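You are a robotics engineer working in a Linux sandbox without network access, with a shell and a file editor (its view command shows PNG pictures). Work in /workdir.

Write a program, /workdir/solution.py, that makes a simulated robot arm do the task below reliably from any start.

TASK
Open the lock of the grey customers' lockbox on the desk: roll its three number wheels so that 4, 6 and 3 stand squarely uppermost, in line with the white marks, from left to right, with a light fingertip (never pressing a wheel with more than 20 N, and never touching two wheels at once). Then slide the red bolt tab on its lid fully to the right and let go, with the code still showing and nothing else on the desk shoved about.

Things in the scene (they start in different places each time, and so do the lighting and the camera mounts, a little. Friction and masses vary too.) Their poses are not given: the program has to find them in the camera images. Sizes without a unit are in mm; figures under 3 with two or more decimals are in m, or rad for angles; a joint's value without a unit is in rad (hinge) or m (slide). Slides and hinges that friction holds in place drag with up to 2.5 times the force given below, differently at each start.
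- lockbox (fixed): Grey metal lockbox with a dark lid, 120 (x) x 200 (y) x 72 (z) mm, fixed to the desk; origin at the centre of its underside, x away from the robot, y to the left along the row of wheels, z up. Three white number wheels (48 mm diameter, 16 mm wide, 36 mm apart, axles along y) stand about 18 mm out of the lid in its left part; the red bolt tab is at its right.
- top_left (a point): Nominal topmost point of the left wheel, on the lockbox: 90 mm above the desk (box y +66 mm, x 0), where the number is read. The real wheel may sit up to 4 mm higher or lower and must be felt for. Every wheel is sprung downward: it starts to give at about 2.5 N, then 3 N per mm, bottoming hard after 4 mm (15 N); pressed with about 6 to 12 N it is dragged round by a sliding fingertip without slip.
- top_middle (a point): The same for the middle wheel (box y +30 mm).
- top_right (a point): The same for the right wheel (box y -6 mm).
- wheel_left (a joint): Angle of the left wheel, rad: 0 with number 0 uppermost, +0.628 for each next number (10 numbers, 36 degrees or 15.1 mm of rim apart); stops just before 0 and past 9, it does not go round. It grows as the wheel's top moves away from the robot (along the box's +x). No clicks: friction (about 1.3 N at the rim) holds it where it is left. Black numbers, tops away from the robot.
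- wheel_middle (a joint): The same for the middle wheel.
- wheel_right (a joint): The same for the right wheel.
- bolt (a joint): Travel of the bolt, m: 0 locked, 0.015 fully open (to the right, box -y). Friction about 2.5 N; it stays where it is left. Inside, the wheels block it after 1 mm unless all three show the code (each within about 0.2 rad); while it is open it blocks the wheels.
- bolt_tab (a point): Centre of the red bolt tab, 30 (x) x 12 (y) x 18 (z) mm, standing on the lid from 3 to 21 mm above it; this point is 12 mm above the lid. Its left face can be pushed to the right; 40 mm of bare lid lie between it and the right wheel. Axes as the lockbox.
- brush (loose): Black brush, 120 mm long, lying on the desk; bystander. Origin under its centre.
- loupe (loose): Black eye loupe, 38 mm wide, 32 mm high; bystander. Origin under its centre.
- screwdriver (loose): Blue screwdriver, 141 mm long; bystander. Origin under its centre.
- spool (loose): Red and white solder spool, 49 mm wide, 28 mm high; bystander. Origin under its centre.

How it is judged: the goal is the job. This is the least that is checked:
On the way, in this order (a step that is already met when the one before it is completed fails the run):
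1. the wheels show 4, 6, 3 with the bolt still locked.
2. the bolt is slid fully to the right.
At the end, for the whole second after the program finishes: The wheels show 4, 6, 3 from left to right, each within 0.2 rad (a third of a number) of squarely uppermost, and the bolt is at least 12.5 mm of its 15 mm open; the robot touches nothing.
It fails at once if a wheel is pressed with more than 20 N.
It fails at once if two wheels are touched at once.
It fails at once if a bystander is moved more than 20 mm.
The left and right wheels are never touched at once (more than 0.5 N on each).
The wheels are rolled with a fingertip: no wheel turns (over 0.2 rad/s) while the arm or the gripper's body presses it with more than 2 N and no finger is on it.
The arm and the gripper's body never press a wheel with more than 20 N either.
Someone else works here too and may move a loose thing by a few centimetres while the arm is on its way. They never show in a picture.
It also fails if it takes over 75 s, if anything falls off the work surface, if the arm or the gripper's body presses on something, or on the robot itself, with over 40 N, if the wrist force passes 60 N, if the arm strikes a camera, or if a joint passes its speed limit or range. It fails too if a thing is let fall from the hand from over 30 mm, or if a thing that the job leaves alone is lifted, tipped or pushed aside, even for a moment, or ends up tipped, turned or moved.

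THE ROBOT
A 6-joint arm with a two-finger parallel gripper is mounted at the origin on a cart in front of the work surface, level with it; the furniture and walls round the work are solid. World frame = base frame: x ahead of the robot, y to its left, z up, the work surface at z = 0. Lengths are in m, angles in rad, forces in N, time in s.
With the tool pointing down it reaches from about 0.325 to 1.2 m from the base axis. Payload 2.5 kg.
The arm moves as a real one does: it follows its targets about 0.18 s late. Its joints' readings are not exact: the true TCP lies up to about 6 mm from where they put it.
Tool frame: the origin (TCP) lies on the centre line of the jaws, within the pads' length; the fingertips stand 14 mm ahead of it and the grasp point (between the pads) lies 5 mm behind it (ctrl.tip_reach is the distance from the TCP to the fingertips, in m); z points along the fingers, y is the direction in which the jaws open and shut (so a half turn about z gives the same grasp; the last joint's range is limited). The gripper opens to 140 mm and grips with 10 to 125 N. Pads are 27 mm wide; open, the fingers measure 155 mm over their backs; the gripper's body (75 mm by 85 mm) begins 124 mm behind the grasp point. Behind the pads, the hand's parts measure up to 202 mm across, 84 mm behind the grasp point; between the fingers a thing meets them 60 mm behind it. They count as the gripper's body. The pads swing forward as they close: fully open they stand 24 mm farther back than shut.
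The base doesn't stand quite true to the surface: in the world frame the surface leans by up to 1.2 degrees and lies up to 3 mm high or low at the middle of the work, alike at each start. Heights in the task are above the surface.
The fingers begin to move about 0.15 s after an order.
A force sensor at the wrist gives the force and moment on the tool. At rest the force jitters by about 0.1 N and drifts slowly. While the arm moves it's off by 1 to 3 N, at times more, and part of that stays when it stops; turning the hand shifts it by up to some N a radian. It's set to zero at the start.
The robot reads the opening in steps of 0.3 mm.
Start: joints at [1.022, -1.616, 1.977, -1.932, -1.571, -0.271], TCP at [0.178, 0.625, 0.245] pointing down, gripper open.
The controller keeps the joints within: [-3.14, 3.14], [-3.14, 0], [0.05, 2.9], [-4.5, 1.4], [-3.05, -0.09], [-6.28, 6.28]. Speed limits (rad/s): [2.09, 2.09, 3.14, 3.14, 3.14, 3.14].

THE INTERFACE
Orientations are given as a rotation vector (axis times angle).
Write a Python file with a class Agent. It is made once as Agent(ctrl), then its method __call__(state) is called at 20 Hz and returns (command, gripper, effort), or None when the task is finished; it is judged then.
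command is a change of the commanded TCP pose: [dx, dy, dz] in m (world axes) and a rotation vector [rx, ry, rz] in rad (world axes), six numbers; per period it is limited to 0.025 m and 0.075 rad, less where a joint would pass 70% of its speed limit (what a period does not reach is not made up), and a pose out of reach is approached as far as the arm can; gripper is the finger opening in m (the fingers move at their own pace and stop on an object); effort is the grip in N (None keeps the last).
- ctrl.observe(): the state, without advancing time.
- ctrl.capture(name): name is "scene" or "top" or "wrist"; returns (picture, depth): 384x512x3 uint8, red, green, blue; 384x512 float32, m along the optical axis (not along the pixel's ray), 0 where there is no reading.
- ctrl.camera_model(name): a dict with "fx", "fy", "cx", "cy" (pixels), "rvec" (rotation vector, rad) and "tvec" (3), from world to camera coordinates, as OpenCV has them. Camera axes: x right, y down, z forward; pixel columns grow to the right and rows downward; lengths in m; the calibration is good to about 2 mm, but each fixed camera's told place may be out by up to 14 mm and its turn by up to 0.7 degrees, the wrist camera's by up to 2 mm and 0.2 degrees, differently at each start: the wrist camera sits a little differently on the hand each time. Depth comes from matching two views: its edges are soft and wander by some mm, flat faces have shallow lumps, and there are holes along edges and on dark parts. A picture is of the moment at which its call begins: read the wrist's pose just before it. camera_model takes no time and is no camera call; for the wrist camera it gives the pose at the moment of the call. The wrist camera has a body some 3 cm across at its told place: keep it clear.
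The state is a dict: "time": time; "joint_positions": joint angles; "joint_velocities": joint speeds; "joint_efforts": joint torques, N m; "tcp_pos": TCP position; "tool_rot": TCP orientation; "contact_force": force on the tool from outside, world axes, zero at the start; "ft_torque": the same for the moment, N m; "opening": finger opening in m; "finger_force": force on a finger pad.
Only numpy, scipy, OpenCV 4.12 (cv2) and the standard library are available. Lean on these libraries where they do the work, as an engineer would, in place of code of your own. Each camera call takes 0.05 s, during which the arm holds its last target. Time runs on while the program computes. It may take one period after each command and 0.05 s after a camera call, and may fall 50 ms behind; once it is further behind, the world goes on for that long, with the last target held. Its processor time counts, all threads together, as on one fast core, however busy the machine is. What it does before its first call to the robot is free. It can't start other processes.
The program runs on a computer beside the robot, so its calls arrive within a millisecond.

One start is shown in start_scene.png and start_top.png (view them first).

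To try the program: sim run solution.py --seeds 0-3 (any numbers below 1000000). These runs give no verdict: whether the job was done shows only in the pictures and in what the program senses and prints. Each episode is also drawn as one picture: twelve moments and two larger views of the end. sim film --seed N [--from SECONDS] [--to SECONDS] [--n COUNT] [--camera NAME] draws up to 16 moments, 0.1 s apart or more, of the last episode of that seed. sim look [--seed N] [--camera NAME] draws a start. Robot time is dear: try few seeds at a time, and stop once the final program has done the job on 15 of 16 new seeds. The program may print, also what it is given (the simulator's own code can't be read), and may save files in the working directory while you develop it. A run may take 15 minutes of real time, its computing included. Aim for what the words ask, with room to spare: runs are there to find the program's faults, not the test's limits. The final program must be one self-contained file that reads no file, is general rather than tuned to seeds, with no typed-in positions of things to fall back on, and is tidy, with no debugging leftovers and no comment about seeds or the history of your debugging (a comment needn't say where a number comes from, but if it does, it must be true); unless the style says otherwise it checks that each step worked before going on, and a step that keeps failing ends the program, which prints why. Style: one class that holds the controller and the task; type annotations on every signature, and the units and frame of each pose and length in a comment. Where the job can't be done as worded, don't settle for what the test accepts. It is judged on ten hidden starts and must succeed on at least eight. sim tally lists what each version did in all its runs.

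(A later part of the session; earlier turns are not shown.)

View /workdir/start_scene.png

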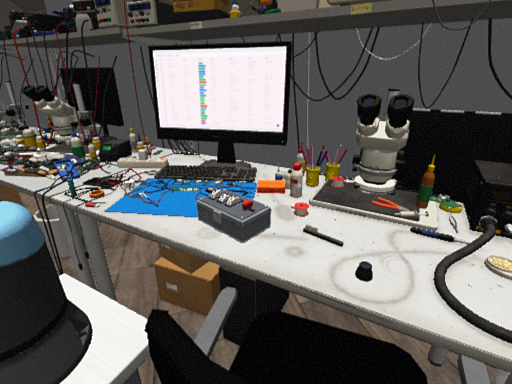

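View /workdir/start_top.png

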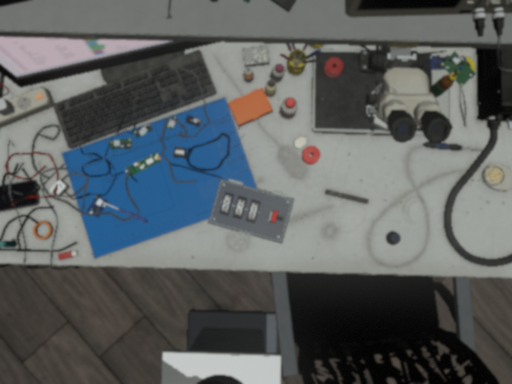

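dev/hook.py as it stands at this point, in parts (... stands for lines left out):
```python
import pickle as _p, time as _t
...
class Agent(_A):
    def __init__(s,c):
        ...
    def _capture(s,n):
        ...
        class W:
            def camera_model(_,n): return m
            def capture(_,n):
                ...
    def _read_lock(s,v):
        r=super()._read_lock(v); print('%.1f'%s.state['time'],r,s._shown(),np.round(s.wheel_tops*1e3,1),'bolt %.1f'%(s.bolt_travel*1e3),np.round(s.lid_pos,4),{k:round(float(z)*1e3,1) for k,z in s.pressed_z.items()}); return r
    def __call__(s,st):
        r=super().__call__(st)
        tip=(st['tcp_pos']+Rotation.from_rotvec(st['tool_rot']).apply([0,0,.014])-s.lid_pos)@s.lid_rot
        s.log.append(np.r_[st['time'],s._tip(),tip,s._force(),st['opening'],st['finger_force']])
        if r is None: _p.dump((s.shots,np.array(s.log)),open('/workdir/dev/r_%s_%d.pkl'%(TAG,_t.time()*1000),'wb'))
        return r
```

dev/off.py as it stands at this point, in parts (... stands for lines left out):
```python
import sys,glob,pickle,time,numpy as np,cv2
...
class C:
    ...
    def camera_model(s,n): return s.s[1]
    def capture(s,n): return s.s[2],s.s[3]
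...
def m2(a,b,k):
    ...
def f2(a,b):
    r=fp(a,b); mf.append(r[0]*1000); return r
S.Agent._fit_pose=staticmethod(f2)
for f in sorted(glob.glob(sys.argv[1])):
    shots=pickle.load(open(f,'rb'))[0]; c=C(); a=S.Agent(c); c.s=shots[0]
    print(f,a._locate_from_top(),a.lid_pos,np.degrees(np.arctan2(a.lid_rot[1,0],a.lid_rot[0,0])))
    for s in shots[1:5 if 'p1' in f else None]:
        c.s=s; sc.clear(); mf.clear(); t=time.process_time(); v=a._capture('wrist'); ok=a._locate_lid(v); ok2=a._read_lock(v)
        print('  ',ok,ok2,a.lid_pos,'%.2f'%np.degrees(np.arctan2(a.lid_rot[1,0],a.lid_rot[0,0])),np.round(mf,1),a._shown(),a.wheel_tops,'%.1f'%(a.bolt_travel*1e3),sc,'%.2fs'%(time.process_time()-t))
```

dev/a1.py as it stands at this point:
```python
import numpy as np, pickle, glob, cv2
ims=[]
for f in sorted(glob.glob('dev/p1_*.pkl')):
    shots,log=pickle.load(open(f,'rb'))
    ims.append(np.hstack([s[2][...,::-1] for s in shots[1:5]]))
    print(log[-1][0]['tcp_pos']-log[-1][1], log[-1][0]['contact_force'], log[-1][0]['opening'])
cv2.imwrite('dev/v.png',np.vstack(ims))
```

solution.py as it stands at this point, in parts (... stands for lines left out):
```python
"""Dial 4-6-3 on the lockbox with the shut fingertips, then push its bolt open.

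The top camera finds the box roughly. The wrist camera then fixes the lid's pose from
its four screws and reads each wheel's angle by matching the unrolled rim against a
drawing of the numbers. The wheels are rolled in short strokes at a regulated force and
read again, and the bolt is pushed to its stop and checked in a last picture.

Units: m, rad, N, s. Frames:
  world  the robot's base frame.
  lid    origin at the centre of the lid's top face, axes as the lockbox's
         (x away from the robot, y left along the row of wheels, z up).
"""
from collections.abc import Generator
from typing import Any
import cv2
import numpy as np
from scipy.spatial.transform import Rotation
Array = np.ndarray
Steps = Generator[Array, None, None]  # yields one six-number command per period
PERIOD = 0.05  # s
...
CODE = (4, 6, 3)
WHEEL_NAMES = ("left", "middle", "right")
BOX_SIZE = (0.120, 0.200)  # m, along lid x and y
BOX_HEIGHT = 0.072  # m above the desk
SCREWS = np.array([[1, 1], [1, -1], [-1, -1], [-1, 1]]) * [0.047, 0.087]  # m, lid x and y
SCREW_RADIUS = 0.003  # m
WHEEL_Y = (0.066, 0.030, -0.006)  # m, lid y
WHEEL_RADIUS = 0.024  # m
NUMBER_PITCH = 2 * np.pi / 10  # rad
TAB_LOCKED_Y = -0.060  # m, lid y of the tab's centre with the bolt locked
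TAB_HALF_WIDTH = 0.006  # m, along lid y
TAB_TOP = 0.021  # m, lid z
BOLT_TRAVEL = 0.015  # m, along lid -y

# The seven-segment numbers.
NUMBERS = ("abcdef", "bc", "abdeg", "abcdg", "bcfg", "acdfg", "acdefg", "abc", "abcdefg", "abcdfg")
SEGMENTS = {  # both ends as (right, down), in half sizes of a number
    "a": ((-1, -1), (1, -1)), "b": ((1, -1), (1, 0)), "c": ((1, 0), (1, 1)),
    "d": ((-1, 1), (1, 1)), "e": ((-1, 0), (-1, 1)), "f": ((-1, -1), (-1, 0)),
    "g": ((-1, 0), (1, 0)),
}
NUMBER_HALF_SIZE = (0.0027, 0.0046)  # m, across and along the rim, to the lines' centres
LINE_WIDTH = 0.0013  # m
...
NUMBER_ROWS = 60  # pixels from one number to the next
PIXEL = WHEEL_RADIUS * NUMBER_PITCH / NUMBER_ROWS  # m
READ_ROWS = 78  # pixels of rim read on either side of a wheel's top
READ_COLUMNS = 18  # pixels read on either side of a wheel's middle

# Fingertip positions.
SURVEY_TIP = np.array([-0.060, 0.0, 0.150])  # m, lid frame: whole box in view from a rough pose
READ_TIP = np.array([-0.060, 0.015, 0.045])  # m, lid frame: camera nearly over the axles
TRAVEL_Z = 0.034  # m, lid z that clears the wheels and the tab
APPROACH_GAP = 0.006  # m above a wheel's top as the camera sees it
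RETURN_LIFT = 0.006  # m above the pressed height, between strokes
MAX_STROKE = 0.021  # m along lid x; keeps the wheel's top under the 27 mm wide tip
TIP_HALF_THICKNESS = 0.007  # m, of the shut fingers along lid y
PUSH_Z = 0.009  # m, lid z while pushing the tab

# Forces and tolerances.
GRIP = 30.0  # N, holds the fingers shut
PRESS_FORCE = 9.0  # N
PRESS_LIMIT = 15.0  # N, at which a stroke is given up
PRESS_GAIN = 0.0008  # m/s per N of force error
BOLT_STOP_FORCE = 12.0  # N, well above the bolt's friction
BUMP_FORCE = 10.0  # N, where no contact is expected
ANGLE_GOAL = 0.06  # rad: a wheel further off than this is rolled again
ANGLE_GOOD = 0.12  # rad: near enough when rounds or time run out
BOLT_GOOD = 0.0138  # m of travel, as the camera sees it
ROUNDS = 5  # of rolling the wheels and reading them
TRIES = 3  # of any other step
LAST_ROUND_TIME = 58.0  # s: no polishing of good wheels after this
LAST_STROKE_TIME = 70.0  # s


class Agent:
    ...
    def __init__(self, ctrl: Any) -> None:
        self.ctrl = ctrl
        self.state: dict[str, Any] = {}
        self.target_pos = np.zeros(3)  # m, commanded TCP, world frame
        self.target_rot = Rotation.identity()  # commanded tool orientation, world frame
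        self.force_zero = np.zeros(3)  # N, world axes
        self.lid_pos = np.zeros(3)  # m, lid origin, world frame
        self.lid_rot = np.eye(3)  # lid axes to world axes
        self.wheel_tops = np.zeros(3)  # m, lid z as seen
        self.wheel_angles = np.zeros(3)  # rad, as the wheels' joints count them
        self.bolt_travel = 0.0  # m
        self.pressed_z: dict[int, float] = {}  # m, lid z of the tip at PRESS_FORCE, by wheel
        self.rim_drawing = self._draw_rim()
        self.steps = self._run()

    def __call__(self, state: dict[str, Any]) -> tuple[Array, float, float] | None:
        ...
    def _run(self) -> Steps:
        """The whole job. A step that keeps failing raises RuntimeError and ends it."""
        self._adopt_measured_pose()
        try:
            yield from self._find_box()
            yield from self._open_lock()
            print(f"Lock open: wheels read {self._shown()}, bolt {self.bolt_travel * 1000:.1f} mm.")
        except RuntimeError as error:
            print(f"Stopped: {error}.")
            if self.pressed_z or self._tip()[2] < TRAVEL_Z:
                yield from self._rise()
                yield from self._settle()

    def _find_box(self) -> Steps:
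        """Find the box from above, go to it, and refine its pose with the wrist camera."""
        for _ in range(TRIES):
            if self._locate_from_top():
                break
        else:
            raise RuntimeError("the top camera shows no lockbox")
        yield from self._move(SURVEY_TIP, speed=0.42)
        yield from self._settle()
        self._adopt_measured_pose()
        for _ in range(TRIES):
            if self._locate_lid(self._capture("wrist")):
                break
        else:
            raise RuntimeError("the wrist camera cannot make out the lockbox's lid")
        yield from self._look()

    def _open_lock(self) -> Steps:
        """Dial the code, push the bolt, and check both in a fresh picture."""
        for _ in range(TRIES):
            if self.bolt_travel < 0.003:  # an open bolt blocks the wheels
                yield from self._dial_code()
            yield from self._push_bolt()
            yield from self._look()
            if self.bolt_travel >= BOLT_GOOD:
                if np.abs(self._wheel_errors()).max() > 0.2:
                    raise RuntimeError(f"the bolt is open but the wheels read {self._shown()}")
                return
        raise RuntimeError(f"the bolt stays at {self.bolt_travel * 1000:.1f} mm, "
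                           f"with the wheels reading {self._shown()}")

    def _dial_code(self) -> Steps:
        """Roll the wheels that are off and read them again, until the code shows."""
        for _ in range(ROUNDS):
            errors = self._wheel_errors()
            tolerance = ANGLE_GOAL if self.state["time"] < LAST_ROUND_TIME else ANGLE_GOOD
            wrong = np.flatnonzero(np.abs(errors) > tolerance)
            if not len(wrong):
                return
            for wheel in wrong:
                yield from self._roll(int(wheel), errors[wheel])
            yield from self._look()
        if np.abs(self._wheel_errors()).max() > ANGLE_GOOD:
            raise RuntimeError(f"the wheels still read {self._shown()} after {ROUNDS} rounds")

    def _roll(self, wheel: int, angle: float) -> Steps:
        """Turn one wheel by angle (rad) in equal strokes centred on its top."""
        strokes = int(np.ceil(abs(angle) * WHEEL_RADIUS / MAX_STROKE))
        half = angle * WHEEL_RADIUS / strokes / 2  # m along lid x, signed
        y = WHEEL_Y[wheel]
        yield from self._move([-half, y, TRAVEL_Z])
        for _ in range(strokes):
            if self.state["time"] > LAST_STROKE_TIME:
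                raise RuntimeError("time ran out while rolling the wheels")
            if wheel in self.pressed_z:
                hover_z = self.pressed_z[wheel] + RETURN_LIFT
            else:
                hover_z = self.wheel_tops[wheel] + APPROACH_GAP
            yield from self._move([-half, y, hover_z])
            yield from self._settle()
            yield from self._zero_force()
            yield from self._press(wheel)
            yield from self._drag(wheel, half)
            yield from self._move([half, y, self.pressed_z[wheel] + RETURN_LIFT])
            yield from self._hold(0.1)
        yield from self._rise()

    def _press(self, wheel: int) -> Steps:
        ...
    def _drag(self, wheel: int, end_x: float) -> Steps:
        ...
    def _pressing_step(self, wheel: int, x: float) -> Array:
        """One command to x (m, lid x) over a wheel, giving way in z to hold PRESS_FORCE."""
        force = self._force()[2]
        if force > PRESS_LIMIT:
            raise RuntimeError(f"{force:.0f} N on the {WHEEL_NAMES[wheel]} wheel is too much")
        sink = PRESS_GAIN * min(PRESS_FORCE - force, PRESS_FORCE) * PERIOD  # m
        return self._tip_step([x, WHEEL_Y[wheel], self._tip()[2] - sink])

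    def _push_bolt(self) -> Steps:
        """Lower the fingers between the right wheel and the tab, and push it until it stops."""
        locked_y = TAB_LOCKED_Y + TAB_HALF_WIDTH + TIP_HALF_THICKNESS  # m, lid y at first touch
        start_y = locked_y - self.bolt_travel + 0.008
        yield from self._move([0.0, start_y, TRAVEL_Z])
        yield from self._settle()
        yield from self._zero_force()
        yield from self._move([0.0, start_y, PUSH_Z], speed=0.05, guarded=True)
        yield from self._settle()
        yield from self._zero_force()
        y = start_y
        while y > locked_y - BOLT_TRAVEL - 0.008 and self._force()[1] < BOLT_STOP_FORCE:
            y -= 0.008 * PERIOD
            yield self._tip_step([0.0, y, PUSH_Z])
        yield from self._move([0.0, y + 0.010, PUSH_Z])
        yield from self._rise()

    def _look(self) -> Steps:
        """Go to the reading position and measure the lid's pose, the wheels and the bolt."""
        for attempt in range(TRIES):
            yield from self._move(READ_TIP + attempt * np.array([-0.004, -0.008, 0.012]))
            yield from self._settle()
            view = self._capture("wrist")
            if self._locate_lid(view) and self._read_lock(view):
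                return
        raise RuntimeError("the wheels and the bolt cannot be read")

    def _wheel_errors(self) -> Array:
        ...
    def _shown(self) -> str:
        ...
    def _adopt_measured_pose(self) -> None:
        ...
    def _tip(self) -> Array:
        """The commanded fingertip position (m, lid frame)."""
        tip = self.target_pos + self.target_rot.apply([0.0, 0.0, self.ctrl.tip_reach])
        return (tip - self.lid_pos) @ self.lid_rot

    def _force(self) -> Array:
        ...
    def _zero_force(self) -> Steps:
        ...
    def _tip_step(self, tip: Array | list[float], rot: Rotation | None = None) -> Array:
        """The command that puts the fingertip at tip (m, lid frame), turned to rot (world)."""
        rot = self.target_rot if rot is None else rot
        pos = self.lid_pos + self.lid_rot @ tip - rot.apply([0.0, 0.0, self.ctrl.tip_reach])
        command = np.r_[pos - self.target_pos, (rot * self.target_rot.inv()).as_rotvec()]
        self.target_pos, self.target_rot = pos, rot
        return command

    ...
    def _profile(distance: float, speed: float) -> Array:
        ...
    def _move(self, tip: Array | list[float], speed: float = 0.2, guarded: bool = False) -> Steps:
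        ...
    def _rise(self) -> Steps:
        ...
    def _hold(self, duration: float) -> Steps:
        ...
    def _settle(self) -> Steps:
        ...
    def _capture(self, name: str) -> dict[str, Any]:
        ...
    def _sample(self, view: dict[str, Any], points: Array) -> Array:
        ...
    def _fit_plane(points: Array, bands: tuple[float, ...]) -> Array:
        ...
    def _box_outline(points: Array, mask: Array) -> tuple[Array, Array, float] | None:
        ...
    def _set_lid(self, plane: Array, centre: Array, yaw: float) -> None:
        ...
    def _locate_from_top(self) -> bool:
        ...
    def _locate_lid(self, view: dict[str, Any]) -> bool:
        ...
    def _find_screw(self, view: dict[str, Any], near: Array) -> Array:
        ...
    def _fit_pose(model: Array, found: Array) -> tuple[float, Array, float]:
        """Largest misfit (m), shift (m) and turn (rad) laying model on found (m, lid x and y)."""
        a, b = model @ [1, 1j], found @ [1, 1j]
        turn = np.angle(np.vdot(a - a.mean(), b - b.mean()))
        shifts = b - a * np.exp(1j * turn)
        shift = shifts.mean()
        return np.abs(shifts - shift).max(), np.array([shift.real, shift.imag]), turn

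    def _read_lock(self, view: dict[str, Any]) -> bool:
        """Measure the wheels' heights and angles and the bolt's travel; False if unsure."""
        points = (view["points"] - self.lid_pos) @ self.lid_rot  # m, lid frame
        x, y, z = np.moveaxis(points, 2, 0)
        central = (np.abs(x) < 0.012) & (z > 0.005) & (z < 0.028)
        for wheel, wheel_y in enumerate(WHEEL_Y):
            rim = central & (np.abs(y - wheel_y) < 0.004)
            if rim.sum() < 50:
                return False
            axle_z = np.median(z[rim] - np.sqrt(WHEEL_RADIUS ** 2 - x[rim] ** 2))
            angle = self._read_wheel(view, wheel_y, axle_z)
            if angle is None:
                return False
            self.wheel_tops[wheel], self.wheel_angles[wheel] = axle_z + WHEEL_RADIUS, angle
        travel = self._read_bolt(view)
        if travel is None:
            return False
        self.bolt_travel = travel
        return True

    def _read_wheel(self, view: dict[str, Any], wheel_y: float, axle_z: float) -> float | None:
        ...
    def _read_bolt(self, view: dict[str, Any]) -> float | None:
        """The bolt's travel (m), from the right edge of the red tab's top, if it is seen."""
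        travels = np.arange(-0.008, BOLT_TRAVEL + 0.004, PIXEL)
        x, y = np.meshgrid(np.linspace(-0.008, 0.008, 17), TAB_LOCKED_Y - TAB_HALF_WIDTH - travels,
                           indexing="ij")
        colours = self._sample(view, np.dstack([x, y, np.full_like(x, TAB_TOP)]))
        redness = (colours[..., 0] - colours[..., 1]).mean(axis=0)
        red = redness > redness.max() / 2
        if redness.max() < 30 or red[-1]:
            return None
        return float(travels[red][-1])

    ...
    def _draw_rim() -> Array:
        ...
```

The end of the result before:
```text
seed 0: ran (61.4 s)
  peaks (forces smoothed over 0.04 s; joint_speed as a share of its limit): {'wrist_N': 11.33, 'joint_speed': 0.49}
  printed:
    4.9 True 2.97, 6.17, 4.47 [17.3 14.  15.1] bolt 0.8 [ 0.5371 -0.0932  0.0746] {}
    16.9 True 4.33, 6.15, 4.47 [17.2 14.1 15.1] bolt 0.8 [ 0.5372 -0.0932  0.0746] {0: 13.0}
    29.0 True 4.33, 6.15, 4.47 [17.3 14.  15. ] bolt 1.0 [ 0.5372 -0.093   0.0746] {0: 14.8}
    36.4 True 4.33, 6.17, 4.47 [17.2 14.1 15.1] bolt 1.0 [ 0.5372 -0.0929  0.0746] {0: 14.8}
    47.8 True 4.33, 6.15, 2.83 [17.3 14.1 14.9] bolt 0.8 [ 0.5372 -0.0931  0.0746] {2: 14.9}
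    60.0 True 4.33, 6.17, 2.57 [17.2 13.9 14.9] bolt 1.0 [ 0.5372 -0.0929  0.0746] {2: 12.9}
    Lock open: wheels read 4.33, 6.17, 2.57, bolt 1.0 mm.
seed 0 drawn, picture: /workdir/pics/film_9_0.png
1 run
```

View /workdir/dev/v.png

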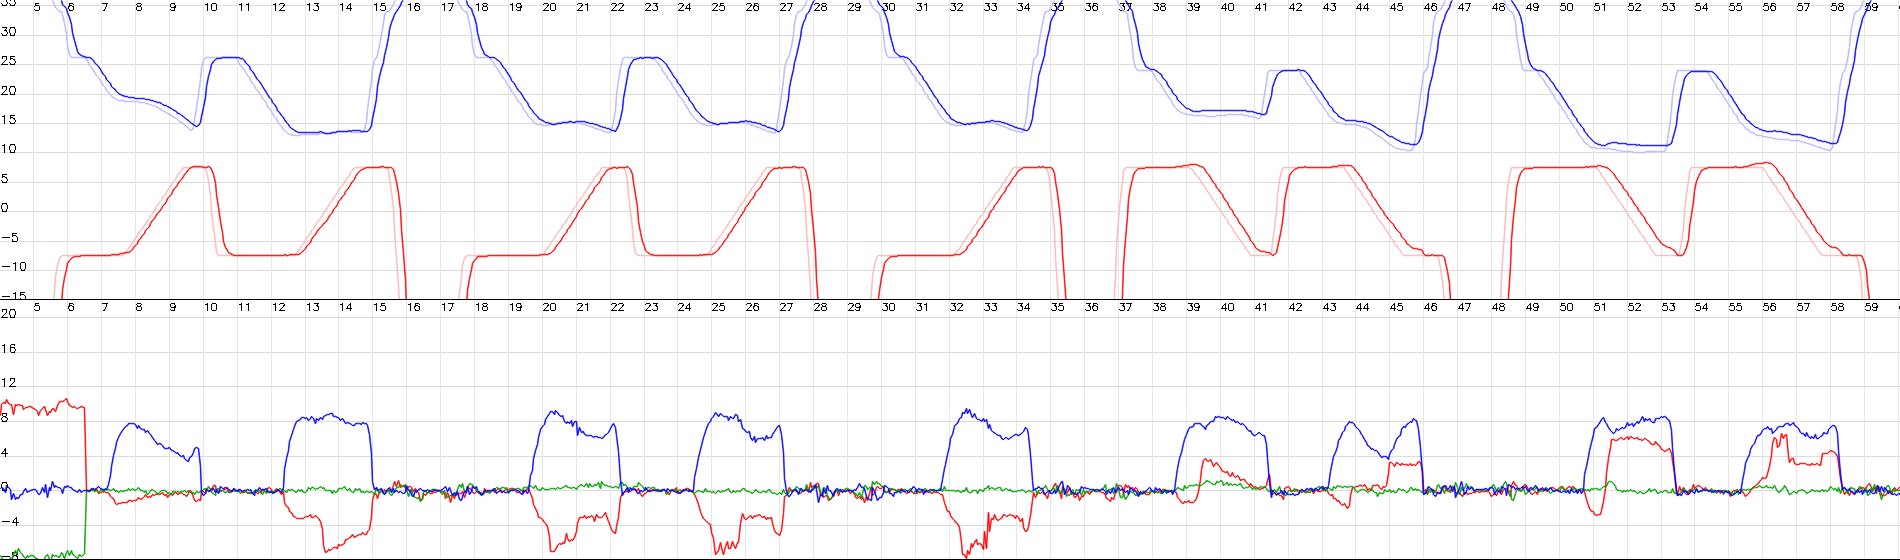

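```bash
cd /workdir && python3 - <<'E'
import glob,pickle,numpy as np,cv2
np.set_printoptions(precision=2,suppress=True,linewidth=170,threshold=100000)
shots,L=pickle.load(open(glob.glob('/workdir/dev/r_e1_*')[0],'rb')); T=np.load('dev/tq.npy'); L=L[:len(T)]
t=L[:,0]
for t0,t1 in ((6.7,10),(11.7,15),(19,22.3),(38,41.4),(42.6,46),(50.2,53.3),(54.6,58.3)):
    z=(t>t0)&(t<t0+.35); M0=T[z,1:4].mean(0); F0=T[z,4:7].mean(0)
    print('---')
    for a in np.arange(t0+.6,t1-.2,.25):
        k=(t>=a)&(t<a+.25); M=T[k,1:4].mean(0)-M0; F=T[k,4:7].mean(0)-F0
        print('%.2f'%a,L[k,4:7].mean(0)*1e3,'F',F,'M',M*1e3,'ry %.1f rx %.1f'%(M[0]/F[2]*1e3,-M[1]/F[2]*1e3),'ff %.2f'%L[k,11].mean())
ims=[cv2.resize(s[2][130:260,200:350,::-1],None,fx=6,fy=6,interpolation=cv2.INTER_CUBIC) for s in (shots[3],shots[7])]
cv2.imwrite('dev/v.png',np.hstack(ims))
E
```

View /workdir/dev/v.png

```text
---
7.30 [-7.26 65.93 20.71] F [-1.18 -0.03  4.45] M [ -7.95 422.65  -6.07] ry -1.8 rx -95.1 ff 2.30
7.55 [-7.04 65.94 19.7 ] F [-1.31 -0.02  6.88] M [ -5.03 432.67  -4.71] ry -0.7 rx -62.9 ff 3.46
7.80 [-6.39 65.92 19.37] F [-1.1   0.12  7.47] M [ -8.92 350.27  -2.89] ry -1.2 rx -46.9 ff 3.69
8.05 [-4.52 65.93 19.26] F [-0.77  0.1   6.98] M [  6.23 232.02  -0.01] ry 0.9 rx -33.2 ff 3.44
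8.30 [-2.43 65.93 19.04] F [-0.57 -0.12  6.34] M [  7.63 154.41  -6.31] ry 1.2 rx -24.3 ff 3.09
8.55 [-0.35 65.94 18.63] F [-0.33 -0.17  5.28] M [ 17.64 102.35   1.72] ry 3.3 rx -19.4 ff 2.76
8.80 [ 1.76 65.94 18.  ] F [-0.42 -0.13  4.72] M [19.57 65.48  0.57] ry 4.1 rx -13.9 ff 2.50
9.05 [ 3.87 65.94 17.17] F [-0.32 -0.22  4.25] M [18.17 43.7  -4.2 ] ry 4.3 rx -10.3 ff 2.24
9.30 [ 5.94 65.95 16.19] F [-0.33 -0.14  3.62] M [14.02 84.97 -2.7 ] ry 3.9 rx -23.5 ff 1.94
9.55 [ 7.49 65.93 15.07] F [-0.39 -0.27  3.84] M [  0.73 171.24  -0.48] ry 0.2 rx -44.6 ff 2.04
9.80 [ 7.67 65.94 15.66] F [-0.65 -0.09  2.13] M [-12.25 206.11  -8.47] ry -5.7 rx -96.6 ff 1.37
---
12.30 [-7.38 65.94 15.6 ] F [-1.22  0.2   2.16] M [-15.61 277.48  -0.76] ry -7.2 rx -128.7 ff 1.08
12.55 [-7.26 65.92 14.02] F [-2.92  0.13  6.88] M [-46.13 946.95  -5.08] ry -6.7 rx -137.7 ff 3.36
12.80 [-6.81 65.96 13.5 ] F [-3.24  0.1   8.31] M [ -40.87 1022.38   -2.73] ry -4.9 rx -123.1 ff 4.10
13.05 [-5.13 65.97 13.47] F [-3.1   0.39  8.33] M [  70.93 1039.28   -5.66] ry 8.5 rx -124.8 ff 4.12
13.30 [-3.07 65.96 13.51] F [-3.53  0.43  8.15] M [ 117.7  1139.42    3.35] ry 14.4 rx -139.8 ff 4.03
13.55 [-1.31 65.97 13.35] F [-6.94  0.22  8.73] M [  32.85 2400.13    2.72] ry 3.8 rx -274.9 ff 4.20
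13.80 [ 0.79 65.98 13.49] F [-6.62  0.1   8.59] M [  21.87 2280.54   -6.93] ry 2.5 rx -265.5 ff 3.98
14.05 [ 2.97 65.97 13.65] F [-6.09  0.38  8.  ] M [  21.1  2083.21   -2.16] ry 2.6 rx -260.4 ff 3.67
14.30 [ 5.15 65.97 13.74] F [-5.4   0.21  7.66] M [  19.92 1927.26   -2.21] ry 2.6 rx -251.7 ff 3.52
14.55 [ 7.02 65.97 13.71] F [-5.12  0.11  7.75] M [  21.02 1838.56   -9.55] ry 2.7 rx -237.3 ff 3.51
14.80 [ 7.49 65.97 14.41] F [-3.79 -0.01  5.38] M [  40.27 1292.81   -3.21] ry 7.5 rx -240.2 ff 2.60
---
19.60 [-7.42 65.95 17.25] F [-1.01  0.31  2.41] M [-12.88 386.18   1.77] ry -5.3 rx -159.9 ff 1.26
19.85 [-7.33 65.95 15.7 ] F [-3.22  0.02  6.66] M [ -35.4  1168.11    1.94] ry -5.3 rx -175.4 ff 3.36
20.10 [-7.1  65.92 15.02] F [-5.54  0.01  8.75] M [ -65.98 2061.49   -5.77] ry -7.5 rx -235.6 ff 4.29
20.35 [-5.59 65.97 14.97] F [-6.57  0.11  8.81] M [ -14.7  2449.99   -6.5 ] ry -1.7 rx -278.0 ff 4.38
20.60 [-3.46 65.98 15.2 ] F [-5.76  0.26  7.98] M [  17.6  2219.34   -8.67] ry 2.2 rx -278.2 ff 4.07
20.85 [-1.29 65.98 15.28] F [-5.15  0.17  7.53] M [  23.33 1855.2    -5.3 ] ry 3.1 rx -246.3 ff 3.70
21.10 [ 1.06 65.95 15.32] F [-3.14  0.45  6.69] M [  26.28 1222.2    -7.97] ry 3.9 rx -182.8 ff 2.92
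21.35 [ 3.19 65.95 15.02] F [-3.2   0.41  6.25] M [  14.5  1158.92    2.9 ] ry 2.3 rx -185.4 ff 2.77
21.60 [ 5.32 65.97 14.57] F [-3.05  0.53  6.08] M [  18.77 1148.77   -5.23] ry 3.1 rx -188.8 ff 2.75
21.85 [ 7.12 65.96 14.08] F [-3.59  0.36  6.78] M [   3.09 1374.7    -6.52] ry 0.5 rx -202.9 ff 2.99
---
38.60 [ 7.61 -6.08 19.54] F [-0.38  0.34  1.53] M [ 20.03 179.81  -5.38] ry 13.1 rx -117.5 ff 0.95
38.85 [ 7.82 -6.09 17.9 ] F [-1.26  0.46  5.86] M [ 90.92 513.59  -2.63] ry 15.5 rx -87.6 ff 3.03
39.10 [ 8.02 -6.1  17.16] F [-1.13  0.79  7.56] M [153.1  382.67   3.26] ry 20.2 rx -50.6 ff 3.89
39.35 [ 7.57 -6.14 17.18] F [2.24 0.88 7.53] M [ 245.84 -827.47    1.58] ry 32.7 rx 110.0 ff 3.87
39.60 [ 5.87 -6.18 17.22] F [3.41 1.12 7.85] M [  292.85 -1208.48     2.14] ry 37.3 rx 153.9 ff 4.05
39.85 [ 3.75 -6.18 17.19] F [2.91 1.19 8.51] M [  283.05 -1009.06    -1.26] ry 33.3 rx 118.6 ff 4.37
40.10 [ 1.52 -6.17 17.22] F [2.11 0.94 8.41] M [ 242.9  -781.97   -3.33] ry 28.9 rx 93.0 ff 4.35
40.35 [-0.73 -6.17 17.24] F [1.8  0.83 7.99] M [ 208.5  -563.32   -0.23] ry 26.1 rx 70.5 ff 4.13
40.60 [-2.99 -6.15 17.19] F [1.22 0.63 7.45] M [ 172.32 -388.2    -0.35] ry 23.1 rx 52.1 ff 3.80
40.85 [-5.25 -6.16 16.97] F [0.63 0.5  6.6 ] M [ 118.01 -247.74    2.53] ry 17.9 rx 37.5 ff 3.42
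41.10 [-6.62 -6.16 16.63] F [0.35 0.54 6.5 ] M [  86.65 -142.82    5.25] ry 13.3 rx 22.0 ff 3.37
---
43.20 [ 7.63 -6.05 17.5 ] F [-0.61  0.01  2.74] M [ 31.92 240.87   1.02] ry 11.7 rx -88.0 ff 1.02
43.45 [ 7.83 -6.09 16.09] F [-1.4   0.28  6.02] M [ 68.91 529.13  -5.1 ] ry 11.4 rx -87.9 ff 2.44
43.70 [ 7.86 -6.13 15.51] F [-1.13  0.27  7.61] M [ 85.38 407.9   -1.58] ry 11.2 rx -53.6 ff 3.17
43.95 [ 6.62 -6.18 15.4 ] F [ 0.5  -0.12  6.99] M [  8.87 -95.16   0.2 ] ry 1.3 rx 13.6 ff 3.22
44.20 [ 4.45 -6.17 15.12] F [ 0.38 -0.2   5.48] M [-52.74 -99.53   8.92] ry -9.6 rx 18.2 ff 2.70
44.45 [ 2.22 -6.14 14.5 ] F [ 0.52 -0.37  4.51] M [ -98.1  -124.66    9.79] ry -21.8 rx 27.6 ff 2.27
44.70 [ 0.02 -6.16 13.6 ] F [ 0.4  -0.35  3.81] M [-137.42 -176.62   14.49] ry -36.0 rx 46.3 ff 1.92
44.95 [-1.86 -6.17 12.7 ] F [ 2.89 -0.3   4.35] M [  -65.21 -1035.09     0.46] ry -15.0 rx 238.0 ff 2.19
45.20 [-3.73 -6.2  11.94] F [ 3.1  -0.15  6.46] M [   17.54 -1146.06     5.41] ry 2.7 rx 177.4 ff 3.24
45.45 [-5.58 -6.2  11.5 ] F [ 3.01 -0.11  7.56] M [   37.38 -1164.63     5.77] ry 4.9 rx 154.0 ff 3.86
45.70 [-6.29 -6.22 11.69] F [ 3.1  -0.13  7.17] M [   39.01 -1172.75     9.3 ] ry 5.4 rx 163.6 ff 3.63
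---
50.80 [ 7.67 -6.09 12.29] F [-2.56  0.11  5.66] M [ 61.   868.3   -3.19] ry 10.8 rx -153.5 ff 2.84
51.05 [ 7.76 -6.1  11.41] F [-2.67  0.2   8.  ] M [ 114.35 1000.97   -4.72] ry 14.3 rx -125.2 ff 4.05
51.30 [ 7.26 -6.13 11.57] F [3.05 0.76 7.45] M [  291.11 -1115.99    -2.55] ry 39.1 rx 149.8 ff 3.73
51.55 [ 5.68 -6.2  11.74] F [5.61 0.25 7.04] M [  128.61 -2061.03     5.13] ry 18.3 rx 292.7 ff 3.41
51.80 [ 3.62 -6.26 11.53] F [ 5.7  -0.15  7.52] M [   30.34 -2126.58     1.52] ry 4.0 rx 282.8 ff 3.64
52.05 [ 1.54 -6.28 11.38] F [ 5.8  -0.13  7.82] M [   10.19 -2146.39     5.22] ry 1.3 rx 274.4 ff 3.80
52.30 [-0.6  -6.27 11.3 ] F [ 5.6  -0.28  8.24] M [   -4.34 -2077.62     4.12] ry -0.5 rx 252.2 ff 3.89
52.55 [-2.79 -6.27 11.28] F [ 5.23 -0.01  8.19] M [  -12.84 -1947.4      3.19] ry -1.6 rx 237.7 ff 3.86
52.80 [-4.92 -6.29 11.28] F [ 4.85 -0.2   8.5 ] M [  -16.56 -1780.36     5.31] ry -1.9 rx 209.5 ff 3.83
53.05 [-6.02 -6.26 11.39] F [ 4.29 -0.17  8.16] M [  -33.8  -1653.01     5.68] ry -4.1 rx 202.6 ff 3.63
---
55.20 [ 7.56 -6.07 17.52] F [0.04 0.06 0.17] M [ 8.62 -2.58 -4.57] ry 52.3 rx 15.6 ff 0.13
55.45 [ 7.76 -6.1  15.6 ] F [-0.29  0.25  3.68] M [ 62.04 134.01  -3.66] ry 16.9 rx -36.4 ff 1.88
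55.70 [ 8.11 -6.13 14.4 ] F [0.72 0.55 5.92] M [ 139.84 -280.67   -2.23] ry 23.6 rx 47.4 ff 3.04
55.95 [ 8.31 -6.14 13.8 ] F [1.57 0.55 7.17] M [ 196.02 -565.39    4.01] ry 27.4 rx 78.9 ff 3.61
56.20 [ 7.88 -6.22 13.69] F [4.95 0.49 7.02] M [  164.77 -1760.08     1.86] ry 23.5 rx 250.7 ff 3.69
56.45 [ 6.16 -6.25 13.58] F [5.88 0.27 7.52] M [   55.05 -2059.41    -2.34] ry 7.3 rx 273.8 ff 3.82
56.70 [ 3.88 -6.24 13.3 ] F [ 4.27 -0.02  7.8 ] M [   -2.4  -1560.82     0.25] ry -0.3 rx 200.1 ff 3.62
56.95 [ 1.58 -6.23 13.08] F [3.15 0.08 7.18] M [   -9.21 -1239.01     1.92] ry -1.3 rx 172.6 ff 3.14
57.20 [-0.68 -6.23 12.77] F [ 3.09 -0.01  6.46] M [   -0.18 -1142.93    -4.94] ry -0.0 rx 177.0 ff 2.86
57.45 [-2.86 -6.2  12.36] F [3.11 0.13 6.22] M [    1.51 -1100.36     0.2 ] ry 0.2 rx 176.9 ff 2.77
57.70 [-4.84 -6.23 11.96] F [4.04 0.12 6.6 ] M [   18.5  -1498.21     3.83] ry 2.8 rx 227.1 ff 3.04
57.95 [-6.02 -6.24 11.64] F [4.52 0.36 7.47] M [   47.26 -1596.25     3.56] ry 6.3 rx 213.7 ff 3.35
```

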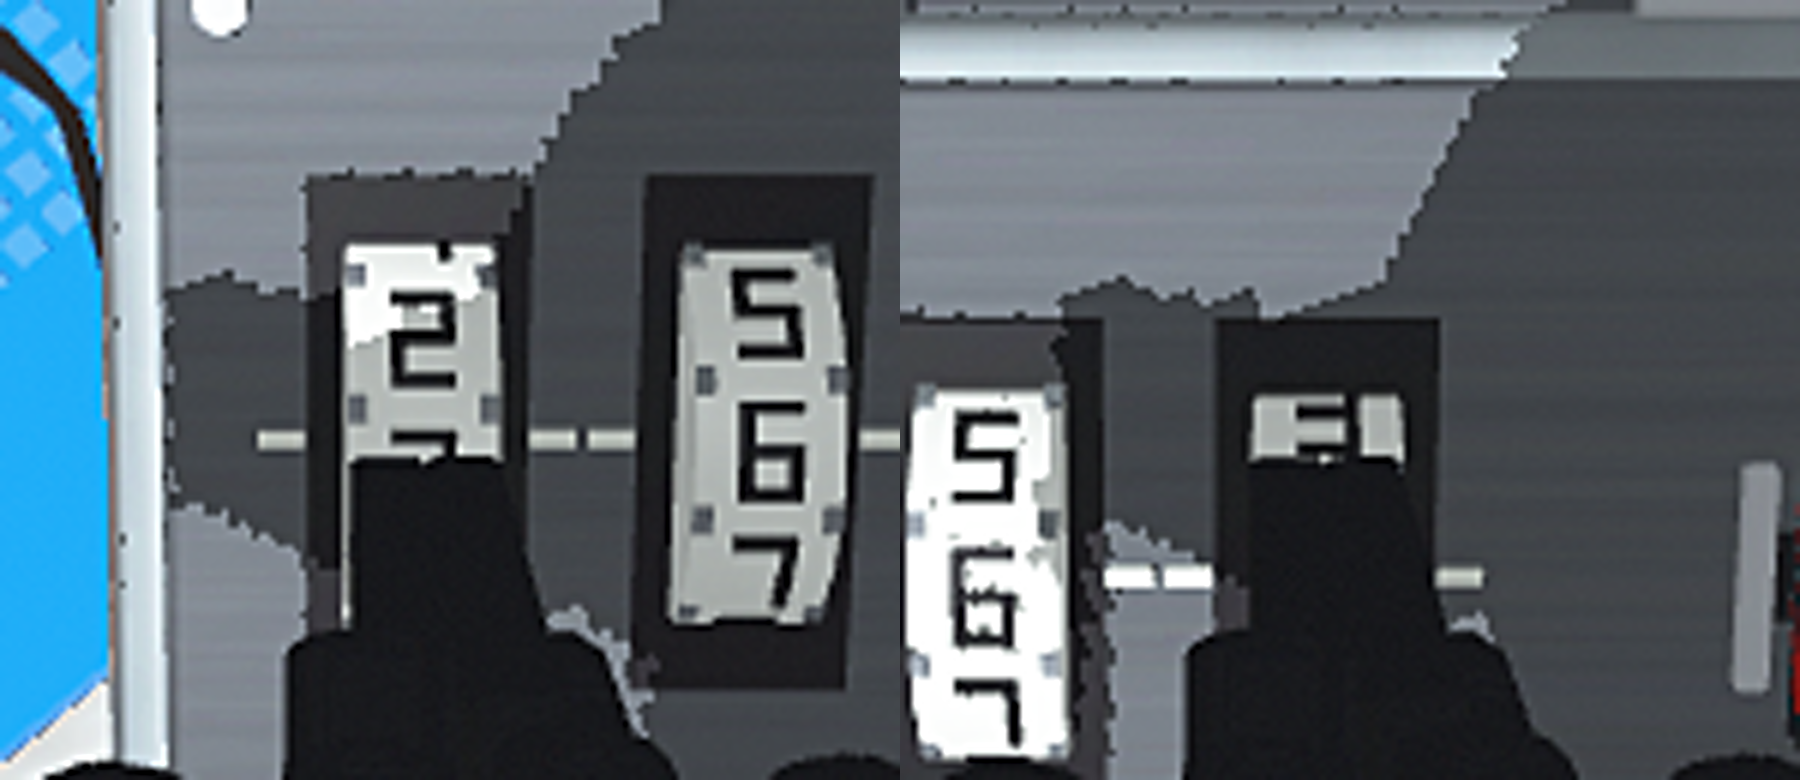

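```bash
cd /workdir && cat > dev/exp2.py <<'E'

_B=Agent
class Agent(_B):
    def touch(s,wheel,x,dy):
        y=WHEEL_Y[wheel]+dy; top=s.wheel_tops[wheel]
        yield from s._move([x,y,top+.008]); yield from s._hold(.25); yield from s._zero_force()
        z=top+.008; hit=None
        while z>top-.005:
            z-=.0004; yield s._tip_step([x,y,z])
            if s.state['finger_force']>.4 or s._force()[2]>1.5:
                hit=s.log[-1][6]; break
        else:
            yield from s._hold(.2)
            if s.state['finger_force']>.4: hit=s.log[-1][6]
        print('w',wheel,'x %.0f dy %.0f'%(x*1e3,dy*1e3),'hit',None if hit is None else round((hit-top)*1e3,1),np.round(s._force(),1),round(s.state['finger_force'],2))
        yield from s._move([x,y,top+.008])
    def _open_lock(s):
        yield from s._move([0,.066,TRAVEL_Z])
        for dy in (18,16,14,12,10,8,6,3,0,-3,-6,-8,-10,-12,-14,-16,-18): yield from s.touch(0,0,dy/1e3)
        yield from s._rise(); yield from s._look(); yield from s._move([0,-.006,TRAVEL_Z])
        for dy in (14,11,8,-8,-11,-14): yield from s.touch(2,0,dy/1e3)
        yield from s._rise(); yield from s._look()
E
(cat solution.py; echo "TAG='e2'"; cat dev/hook.py dev/exp2.py) > dev/e2.py; sim run dev/e2.py --seeds 0
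```

```text
seed 0: ran (50.15 s)
  peaks (forces smoothed over 0.04 s; joint_speed as a share of its limit): {'wrist_N': 3.16, 'joint_speed': 0.49}
  printed:
    4.9 True 2.97, 6.17, 4.47 [17.3 14.  15.1] bolt 0.8 [ 0.5371 -0.0932  0.0746] {}
    w 0 x 0 dy 18 hit None [-0.   0.3  0.3] 0.0
    w 0 x 0 dy 16 hit None [-0.2  0.2 -0.1] 0.0
    w 0 x 0 dy 14 hit 3.0 [-0.1  0.7  1. ] 0.41
    w 0 x 0 dy 12 hit 4.6 [ 0.2 -0.1  1.6] 0.82
    w 0 x 0 dy 10 hit 4.9 [ 0.4 -0.1  1.3] 0.71
    w 0 x 0 dy 8 hit 4.9 [0.1 0.2 2. ] 0.78
    w 0 x 0 dy 6 hit 4.9 [-0.2 -0.3  2.1] 0.84
    w 0 x 0 dy 3 hit 4.9 [-0.7  0.5  2. ] 0.9
    w 0 x 0 dy 0 hit 5.0 [-0.4  0.3  2.1] 0.95
    w 0 x 0 dy -3 hit 5.0 [-0.5 -0.1  1.9] 0.93
    w 0 x 0 dy -6 hit 5.0 [-0.2  0.1  1.8] 0.88
    w 0 x 0 dy -8 hit 4.9 [-0.3 -0.   1.8] 0.84
    w 0 x 0 dy -10 hit 5.0 [-0.  -0.4  1.1] 0.76
    w 0 x 0 dy -12 hit 4.9 [-0.3 -0.2  1.4] 0.57
    w 0 x 0 dy -14 hit 4.2 [-0.1 -0.8  1. ] 0.46
    w 0 x 0 dy -16 hit None [-0.2 -0.1  0.1] 0.0
    w 0 x 0 dy -18 hit None [0.2 0.3 0.2] 0.0
    36.7 True 2.97, 6.17, 4.47 [17.3 14.  15.1] bolt 0.8 [ 0.5371 -0.0932  0.0746] {}
    w 2 x 0 dy 14 hit -1.4 [-0.6  0.2  2. ] 0.98
    w 2 x 0 dy 11 hit 5.0 [-0.2 -0.   0.8] 0.41
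    w 2 x 0 dy 8 hit 4.9 [-0.4  0.1  1.7] 0.75
    w 2 x 0 dy -8 hit 4.9 [-0.1 -0.3  1.9] 0.8
    w 2 x 0 dy -11 hit 5.0 [-0.  -0.4  1.1] 0.71
    w 2 x 0 dy -14 hit 4.5 [0.  0.1 1.1] 0.57
    48.8 True 2.97, 6.15, 4.47 [17.4 14.1 15.1] bolt 1.0 [ 0.5373 -0.0929  0.0746] {}
    Lock open: wheels read 2.97, 6.15, 4.47, bolt 1.0 mm.
seed 0 drawn, picture: /workdir/pics/film_10_0.png
1 run
```

```bash
cd /workdir && cat > dev/exp3.py <<'E'

_B=Agent
class Agent(_B):
    def touch(s,wheel,x):
        y=WHEEL_Y[wheel]; top=s.wheel_tops[wheel]
        z=s.nz if s.nz else top+.008
        yield from s._move([x,y,z]); yield from s._hold(.2)
        hit=None
        while z>.003:
            z-=.0004; yield s._tip_step([x,y,z])
            if s.state['finger_force']>.3:
                hit=s.log[-1][6]; break
        print('w',wheel,'x %.0f'%(x*1e3),'hit',None if hit is None else round((hit-top)*1e3,1))
        s.nz=min(top+.007,(hit or z)+.0055)
        yield from s._move([x,y,s.nz])
    def _open_lock(s):
        for w,xs in ((0,(-30,-26,-22,-18,-14,-10,-7,-4,-1,2,10,20,24,27,30,33)),(2,(-26,-22,-19,-16,-13,-10,10,13,16,19,22,26)),(1,(-22,-14,-7,-4,-1,2,24,27,30))):
            s.nz=None
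            yield from s._move([xs[0]/1e3,WHEEL_Y[w],TRAVEL_Z])
            for i,x in enumerate(xs):
                if s.state['time']>69: break
                yield from s.touch(w,x/1e3)
            yield from s._rise()
        yield from s._look()
E
(cat solution.py; echo "TAG='e3'"; cat dev/hook.py dev/exp3.py) > dev/e3.py; sim run dev/e3.py --seeds 1
```

```text
seed 1: ran (72.65 s)
  peaks (forces smoothed over 0.04 s; joint_speed as a share of its limit): {'wrist_N': 3.77, 'joint_speed': 0.45}
  printed:
    4.5 True 0.98, 5.52, 4.20 [15.8 19.9 16.1] bolt 0.5 [0.5272 0.0439 0.0753] {}
    w 0 x -30 hit -9.0
    w 0 x -26 hit -6.1
    w 0 x -22 hit -3.6
    w 0 x -18 hit -2.4
    w 0 x -14 hit -1.5
    w 0 x -10 hit -1.4
    w 0 x -7 hit -1.3
    w 0 x -4 hit -0.8
    w 0 x -1 hit 0.5
    w 0 x 2 hit 1.3
    w 0 x 10 hit 1.4
    w 0 x 20 hit 1.4
    w 0 x 24 hit 1.5
    w 0 x 27 hit 1.6
    w 0 x 30 hit 1.2
    w 0 x 33 hit -8.3
    w 2 x -26 hit -6.6
    w 2 x -22 hit -4.2
    w 2 x -19 hit -2.9
    w 2 x -16 hit 0.4
    w 2 x -13 hit 3.6
    w 2 x -10 hit 5.1
    w 2 x 10 hit 4.7
    w 2 x 13 hit 4.7
    w 2 x 16 hit 4.4
    w 2 x 19 hit 1.2
    w 2 x 22 hit -1.6
    w 2 x 26 hit -3.9
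    w 1 x -22 hit -4.2
    w 1 x -14 hit -1.7
    w 1 x -7 hit -1.2
    w 1 x -4 hit -0.4
    w 1 x -1 hit 0.5
    w 1 x 2 hit 1.4
    w 1 x 24 hit 1.4
    w 1 x 27 hit 1.5
    w 1 x 30 hit -0.4
    71.3 True 0.98, 5.53, 4.20 [15.8 20.  16.2] bolt 0.5 [0.5272 0.0439 0.0753] {}
    Lock open: wheels read 0.98, 5.53, 4.20, bolt 0.5 mm.
seed 1 drawn, picture: /workdir/pics/film_11_1.png
1 run
```

```bash
cd /workdir && python3 - <<'E'
s=open('solution.py').read()
def rep(a,b):
    global s
    assert s.count(a)==1,a
    s=s.replace(a,b)
def between(a,b,new):
    global s
    i=s.index(a); j=s.index(b,i); s=s[:i]+new+s[j:]

rep("""drawing of the numbers. The wheels are rolled in short strokes at a regulated force and
read again, and the bolt is pushed to its stop and checked in a last picture.
""","""drawing of the numbers. The wheels are rolled at a regulated force and read again after
each round of strokes, and the bolt is pushed to its stop and checked in a last picture.

To the touch a wheel is not round: four corners that no picture shows stand about 6 mm
out of its rim, 45 degrees to either side of the code number and of its opposite. A
fingertip jams on a corner that is still rising steeply, so a stroke covers a quarter
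turn at most and keeps to the falling side of the wheel (see Agent._stroke_point).
""")
rep("""NUMBER_PITCH = 2 * np.pi / 10  # rad
TAB_LOCKED_Y = -0.060  # m, lid y of the tab's centre with the bolt locked
TAB_HALF_WIDTH = 0.006  # m, along lid y
""","""CORNER_RADIUS = 0.0298  # m from the axle
NUMBER_PITCH = 2 * np.pi / 10  # rad
TAB_FACE_Y = -0.056  # m, lid y of the tab's left face with the bolt locked
TAB_EDGE_Y = -0.0667  # m, lid y of the right edge of its rounded top, as seen from above
""")
between("APPROACH_GAP =","PUSH_Z =","""APPROACH_GAP = 0.004  # m above the expected touch, where feeling begins
SEARCH_DEPTH = 0.012  # m below the expected touch, where feeling is given up
TIP_HALF_LENGTH = 0.0135  # m, of the shut fingers' flat end along lid x
TIP_HALF_THICKNESS = 0.0075  # m, of the same along lid y
""")
rep("""# Forces and tolerances.
""","""# Strokes. A phase is the angle of a corner past the wheel's top, in the sense of rolling.
EARLIEST_PHASE = np.radians(-14)  # rad: the steepest rise on which a corner is dragged
CODE_PHASE = np.radians(45)  # rad, with the code number uppermost
LAST_PHASE = np.radians(83)  # rad: by then the next corner is past EARLIEST_PHASE
CORNER_INSET = 0.005  # m from the tip's leading edge to the corner it rests on
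ROLL_SPEED = 0.8  # rad/s

# Forces and tolerances.
""")
rep("PRESS_GAIN = 0.0008","PRESS_GAIN = 0.001")
rep("PRESS_LIMIT = 15.0  # N, at which a stroke is given up","PRESS_LIMIT = 14.0  # N, at which a stroke is broken off")
rep("BOLT_STOP_FORCE = 12.0  # N, well above","BOLT_STOP_FORCE = 10.0  # N, well above")
rep("ROUNDS = 5","ROUNDS = 7")
rep("""        self.pressed_z: dict[int, float] = {}  # m, lid z of the tip at PRESS_FORCE, by wheel
""","")
rep("""        self.force_zero = np.zeros(3)  # N, world axes
""","""        self.tip_in_tool = np.array([0.0, 0.0, ctrl.tip_reach])  # m, tool frame
        self.force_zero = np.zeros(3)  # N, world axes
""")
rep("""            if self.pressed_z or self._tip()[2] < TRAVEL_Z:
                yield from self._rise()
                yield from self._settle()
""","""            yield from self._rise()
            yield from self._settle()
""")
rep("""        yield from self._look()

    def _open_lock""","""        yield from self._look(calibrate=True)

    def _open_lock""")
rep("yield from self._roll(int(wheel), errors[wheel])","yield from self._stroke(int(wheel), errors[wheel])")
rep('"""Roll the wheels that are off and read them again, until the code shows."""','"""Give each wheel that is off one stroke and read them again, until the code shows."""')
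between("    def _roll(","    def _push_bolt",'''    def _stroke(self, wheel: int, error: float) -> Steps:
        """Feel down onto a wheel and roll it by error (rad), or as far as one stroke goes."""
        if self.state["time"] > LAST_STROKE_TIME:
            raise RuntimeError(f"time ran out with the wheels reading {self._shown()}")
        sense = np.sign(error)
        phase = (CODE_PHASE - abs(error) - EARLIEST_PHASE) % (np.pi / 2) + EARLIEST_PHASE
        last_phase = min(phase + abs(error), LAST_PHASE)
        start = self._stroke_point(wheel, sense, phase)  # m, lid frame
        lift = APPROACH_GAP  # m of the tip above the stroke's path, set by the felt force
        yield from self._move([start[0], start[1], TRAVEL_Z])
        yield from self._move(start + [0.0, 0.0, lift])
        yield from self._settle()
        yield from self._zero_force()
        catch_up = round(0.25 / PERIOD)  # periods that the arm needs to finish the path
        for _ in range(round(7.0 / PERIOD)):
            force = self._force()[2]
            if force > PRESS_LIMIT or lift < -SEARCH_DEPTH or catch_up == 0:
                break
            lift -= PRESS_GAIN * min(PRESS_FORCE - force, PRESS_FORCE) * PERIOD
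            pace = np.clip((3.0 - abs(PRESS_FORCE - force)) / 1.5, 0.0, 1.0)  # 0 off the force
            phase = min(phase + pace * ROLL_SPEED * PERIOD, last_phase)
            if phase == last_phase:
                catch_up -= 1
            yield self._tip_step(self._stroke_point(wheel, sense, phase) + [0.0, 0.0, lift])
        if catch_up:
            print(f"Stroke on the {WHEEL_NAMES[wheel]} wheel broken off at {force:.1f} N.")
        yield from self._rise()

    def _stroke_point(self, wheel: int, sense: float, phase: float) -> Array:
        """Where the fingertip (m, lid frame) is at a phase (rad) when it rolls without slip.

        Its flat end first rides on the corner, then on the rim once the corner has sunk
        below it, and at last its trailing edge goes down with the rim, ahead of the next
        corner. sense is +1 for rolling along lid x and -1 against it.
        """
        handover = np.arccos(WHEEL_RADIUS / CORNER_RADIUS)  # rad, phase from corner to rim
        on_corner = min(phase, handover)
        edge = CORNER_RADIUS * np.sin(on_corner) + CORNER_INSET - 2 * TIP_HALF_LENGTH  # m
        edge += WHEEL_RADIUS * (phase - on_corner)  # trailing edge, ahead of the axle
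        height = CORNER_RADIUS * np.cos(on_corner)  # m above the axle
        if edge > 0:
            tilt = edge / WHEEL_RADIUS
            edge, height = WHEEL_RADIUS * np.sin(tilt), WHEEL_RADIUS * np.cos(tilt)
        return np.array([sense * (edge + TIP_HALF_LENGTH), WHEEL_Y[wheel],
                         self.axle_heights[wheel] + height])

''')
rep("self.wheel_tops = np.zeros(3)  # m, lid z as seen","self.axle_heights = np.zeros(3)  # m, lid z as seen")
rep("self.wheel_tops[wheel], self.wheel_angles[wheel] = axle_z + WHEEL_RADIUS, angle","self.axle_heights[wheel], self.wheel_angles[wheel] = axle_z, angle")
rep("locked_y = TAB_LOCKED_Y + TAB_HALF_WIDTH + TIP_HALF_THICKNESS","locked_y = TAB_FACE_Y + TIP_HALF_THICKNESS")
rep("""np.meshgrid(np.linspace(-0.008, 0.008, 17), TAB_LOCKED_Y - TAB_HALF_WIDTH - travels,
                           indexing="ij")""","""np.meshgrid(np.linspace(-0.008, 0.008, 17), TAB_EDGE_Y - travels, indexing="ij")""")
rep("""    def _look(self) -> Steps:
        \"\"\"Go to the reading position and measure the lid's pose, the wheels and the bolt.\"\"\"
""","""    def _look(self, calibrate: bool = False) -> Steps:
        \"\"\"Measure the lid's pose, the wheels and the bolt; with calibrate, the fingertip too.\"\"\"
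""")
rep("""            if self._locate_lid(view) and self._read_lock(view):
                return
        raise RuntimeError("the wheels and the bolt cannot be read")
""","""            if (self._locate_lid(view) and self._read_lock(view)
                    and (not calibrate or self._locate_tip(view))):
                return
        raise RuntimeError("the wrist camera gives no clear view of the lock and the fingertip")
""")
s=s.replace("apply([0.0, 0.0, self.ctrl.tip_reach])","apply(self.tip_in_tool)")
rep("""    def _read_lock(""","""    def _locate_tip(self, view: dict[str, Any]) -> bool:
        \"\"\"Correct the tip's tool x by where a wrist view shows its far edge; False if unseen.

        This takes the wrist camera's mounting error out of the strokes.
        \"\"\"
        shifts = np.arange(-0.009, 0.007, PIXEL)  # m along tool x, from on the finger outward
        x, y = np.meshgrid(TIP_HALF_LENGTH + shifts, np.linspace(-0.004, 0.004, 9))
        in_tool = np.dstack([x, y, np.full_like(x, self.ctrl.tip_reach)])
        in_world = in_tool @ self.target_rot.as_matrix().T + self.target_pos
        grey = np.median(self._sample(view, (in_world - self.lid_pos) @ self.lid_rot), axis=(0, 2))
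        beyond = np.flatnonzero(grey > np.median(grey[:8]) + 20)  # brighter than the black finger
        if not len(beyond) or abs(shifts[beyond[0]]) > 0.0065:
            return False
        self.tip_in_tool[0] = shifts[beyond[0]]
        return True

    def _read_lock(""")
open('solution.py','w').write(s)
h=open('dev/hook.py').read()
h=h.replace("np.round(s.wheel_tops*1e3,1)","np.round(s.axle_heights*1e3+24,1)").replace(",{k:round(float(z)*1e3,1) for k,z in s.pressed_z.items()})",",'tip %.1f'%(s.tip_in_tool[0]*1e3))").replace("apply([0,0,.014])","apply(s.tip_in_tool)")
open('dev/hook.py','w').write(h)
o=open('dev/off.py').read().replace("a.wheel_tops","a.axle_heights").replace("ok2=a._read_lock(v)","ok2=a._read_lock(v); a.state=s[0]; a._adopt_measured_pose(); ok3=a._locate_tip(v)").replace("ok,ok2,","ok,ok2,ok3,'%.1f'%(a.tip_in_tool[0]*1e3),")
open('dev/off.py','w').write(o)
E
python3 dev/off.py 'dev/p1_*.pkl' | cut -c1-140;python3 dev/off.py 'dev/r_a_*.pkl' | cut -c1-140
```

```text
dev/p1_1799213098949.pkl True [ 0.5215 -0.0872  0.072 ] -16.164352416992212
   True True True -3.2 [ 0.5107 -0.0877  0.0756] -16.37 [0.4 0.1 0.1 0.4] 3.25, 6.80, 4.72 [-0.0089 -0.0075 -0.0061] 0.0 [(0.91, 0.73, 4), (
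   True True True -3.2 [ 0.5104 -0.0877  0.0753] -16.44 [0.2 0.2 0.2 0.2] 3.25, 6.82, 4.72 [-0.0088 -0.0073 -0.0061] -0.2 [(0.96, 0.74, 4), 
   True True True -3.0 [ 0.5106 -0.0873  0.0751] -16.33 [0.2 0.2 0.1 0.1] 3.25, 6.80, 4.70 [-0.0086 -0.0073 -0.0061] -0.2 [(0.95, 0.74, 4), 
   True False True -2.7 [ 0.5107 -0.0871  0.0752] -16.39 [2.1 4.7 4.6 0.2] 3.25, 6.80, 4.70 [-0.0089 -0.0073 -0.0061] -0.2 [(0.94, 0.74, 4)]
dev/p1_1799213099115.pkl True [0.516  0.0576 0.072 ] 18.347978591918945
   True True True -3.0 [0.527  0.0441 0.0756] 18.12 [0.2 0.  0.2 0.2] 1.00, 5.52, 4.20 [-0.0082 -0.0039 -0.0079] 0.3 [(0.94, 0.77, 4), (0.96
   True True True -3.0 [0.5272 0.0439 0.0754] 18.06 [0.  0.1 0.1 0.2] 0.98, 5.50, 4.20 [-0.0083 -0.0041 -0.0078] -0.2 [(0.96, 0.8, 5), (0.95
   True True True -2.7 [0.5272 0.0444 0.0753] 18.11 [0.1 0.  0.2 0.2] 0.98, 5.50, 4.18 [-0.008  -0.0041 -0.0079] -0.2 [(0.96, 0.8, 4), (0.95
   True True True -2.5 [0.5271 0.0444 0.0752] 18.10 [0.6 1.3 1.4 0.2] 0.98, 5.52, 4.20 [-0.0081 -0.004  -0.0078] -0.2 [(0.95, 0.79, 5), (0.9
dev/p1_1799213100877.pkl True [ 0.5444 -0.0968  0.072 ] -20.626930236816378
   True True True -3.2 [ 0.5374 -0.0923  0.0745] -19.28 [0.4 0.4 0.5 0.4] 2.97, 6.17, 4.47 [-0.0068 -0.01   -0.0091] 1.0 [(0.93, 0.75, 4), (
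   True True True -3.2 [ 0.5372 -0.0931  0.0746] -19.26 [0.3 0.3 0.4 0.4] 2.97, 6.15, 4.47 [-0.0068 -0.0099 -0.0091] 0.3 [(0.95, 0.78, 6), (
   True True True -0.7 [ 0.5372 -0.0927  0.0744] -19.28 [0.5 0.5 0.4 0.4] 2.97, 6.15, 4.45 [-0.0068 -0.0097 -0.0091] 0.3 [(0.93, 0.76, 5), (
   True False True -3.2 [ 0.5371 -0.0927  0.0744] -19.26 [1.4 2.1 1.9 0.4] 2.97, 6.15, 4.45 [-0.0068 -0.0097 -0.0091] 0.3 [(0.95, 0.77, 5)] 
dev/r_a_1799213342491.pkl True [ 0.5444 -0.0968  0.072 ] -20.626930236816378
   True True True -3.2 [ 0.5374 -0.0925  0.0745] -19.30 [0.4 0.4 0.5 0.5] 2.97, 6.17, 4.47 [-0.0064 -0.0101 -0.0089] 0.5 [(0.92, 0.75, 5), (
   True True True -3.2 [ 0.5371 -0.0932  0.0746] -19.32 [0.2 0.4 0.4 0.5] 2.97, 6.17, 4.47 [-0.0067 -0.01   -0.0089] 0.0 [(0.95, 0.77, 6), (
   True True True -3.2 [ 0.5372 -0.0931  0.0746] -19.27 [0.3 0.5 0.4 0.5] 3.68, 6.03, 3.40 [-0.0069 -0.01   -0.009 ] 0.0 [(0.95, 0.77, 6), (
   True True True -3.2 [ 0.5373 -0.0931  0.0746] -19.27 [0.3 0.3 0.4 0.5] 4.00, 6.03, 3.08 [-0.0067 -0.01   -0.0089] 0.0 [(0.94, 0.73, 5), (
   True True True -3.2 [ 0.5372 -0.0931  0.0746] -19.27 [0.3 0.4 0.4 0.5] 4.02, 6.03, 3.08 [-0.0068 -0.01   -0.0089] 15.1 [(0.94, 0.73, 6),
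```

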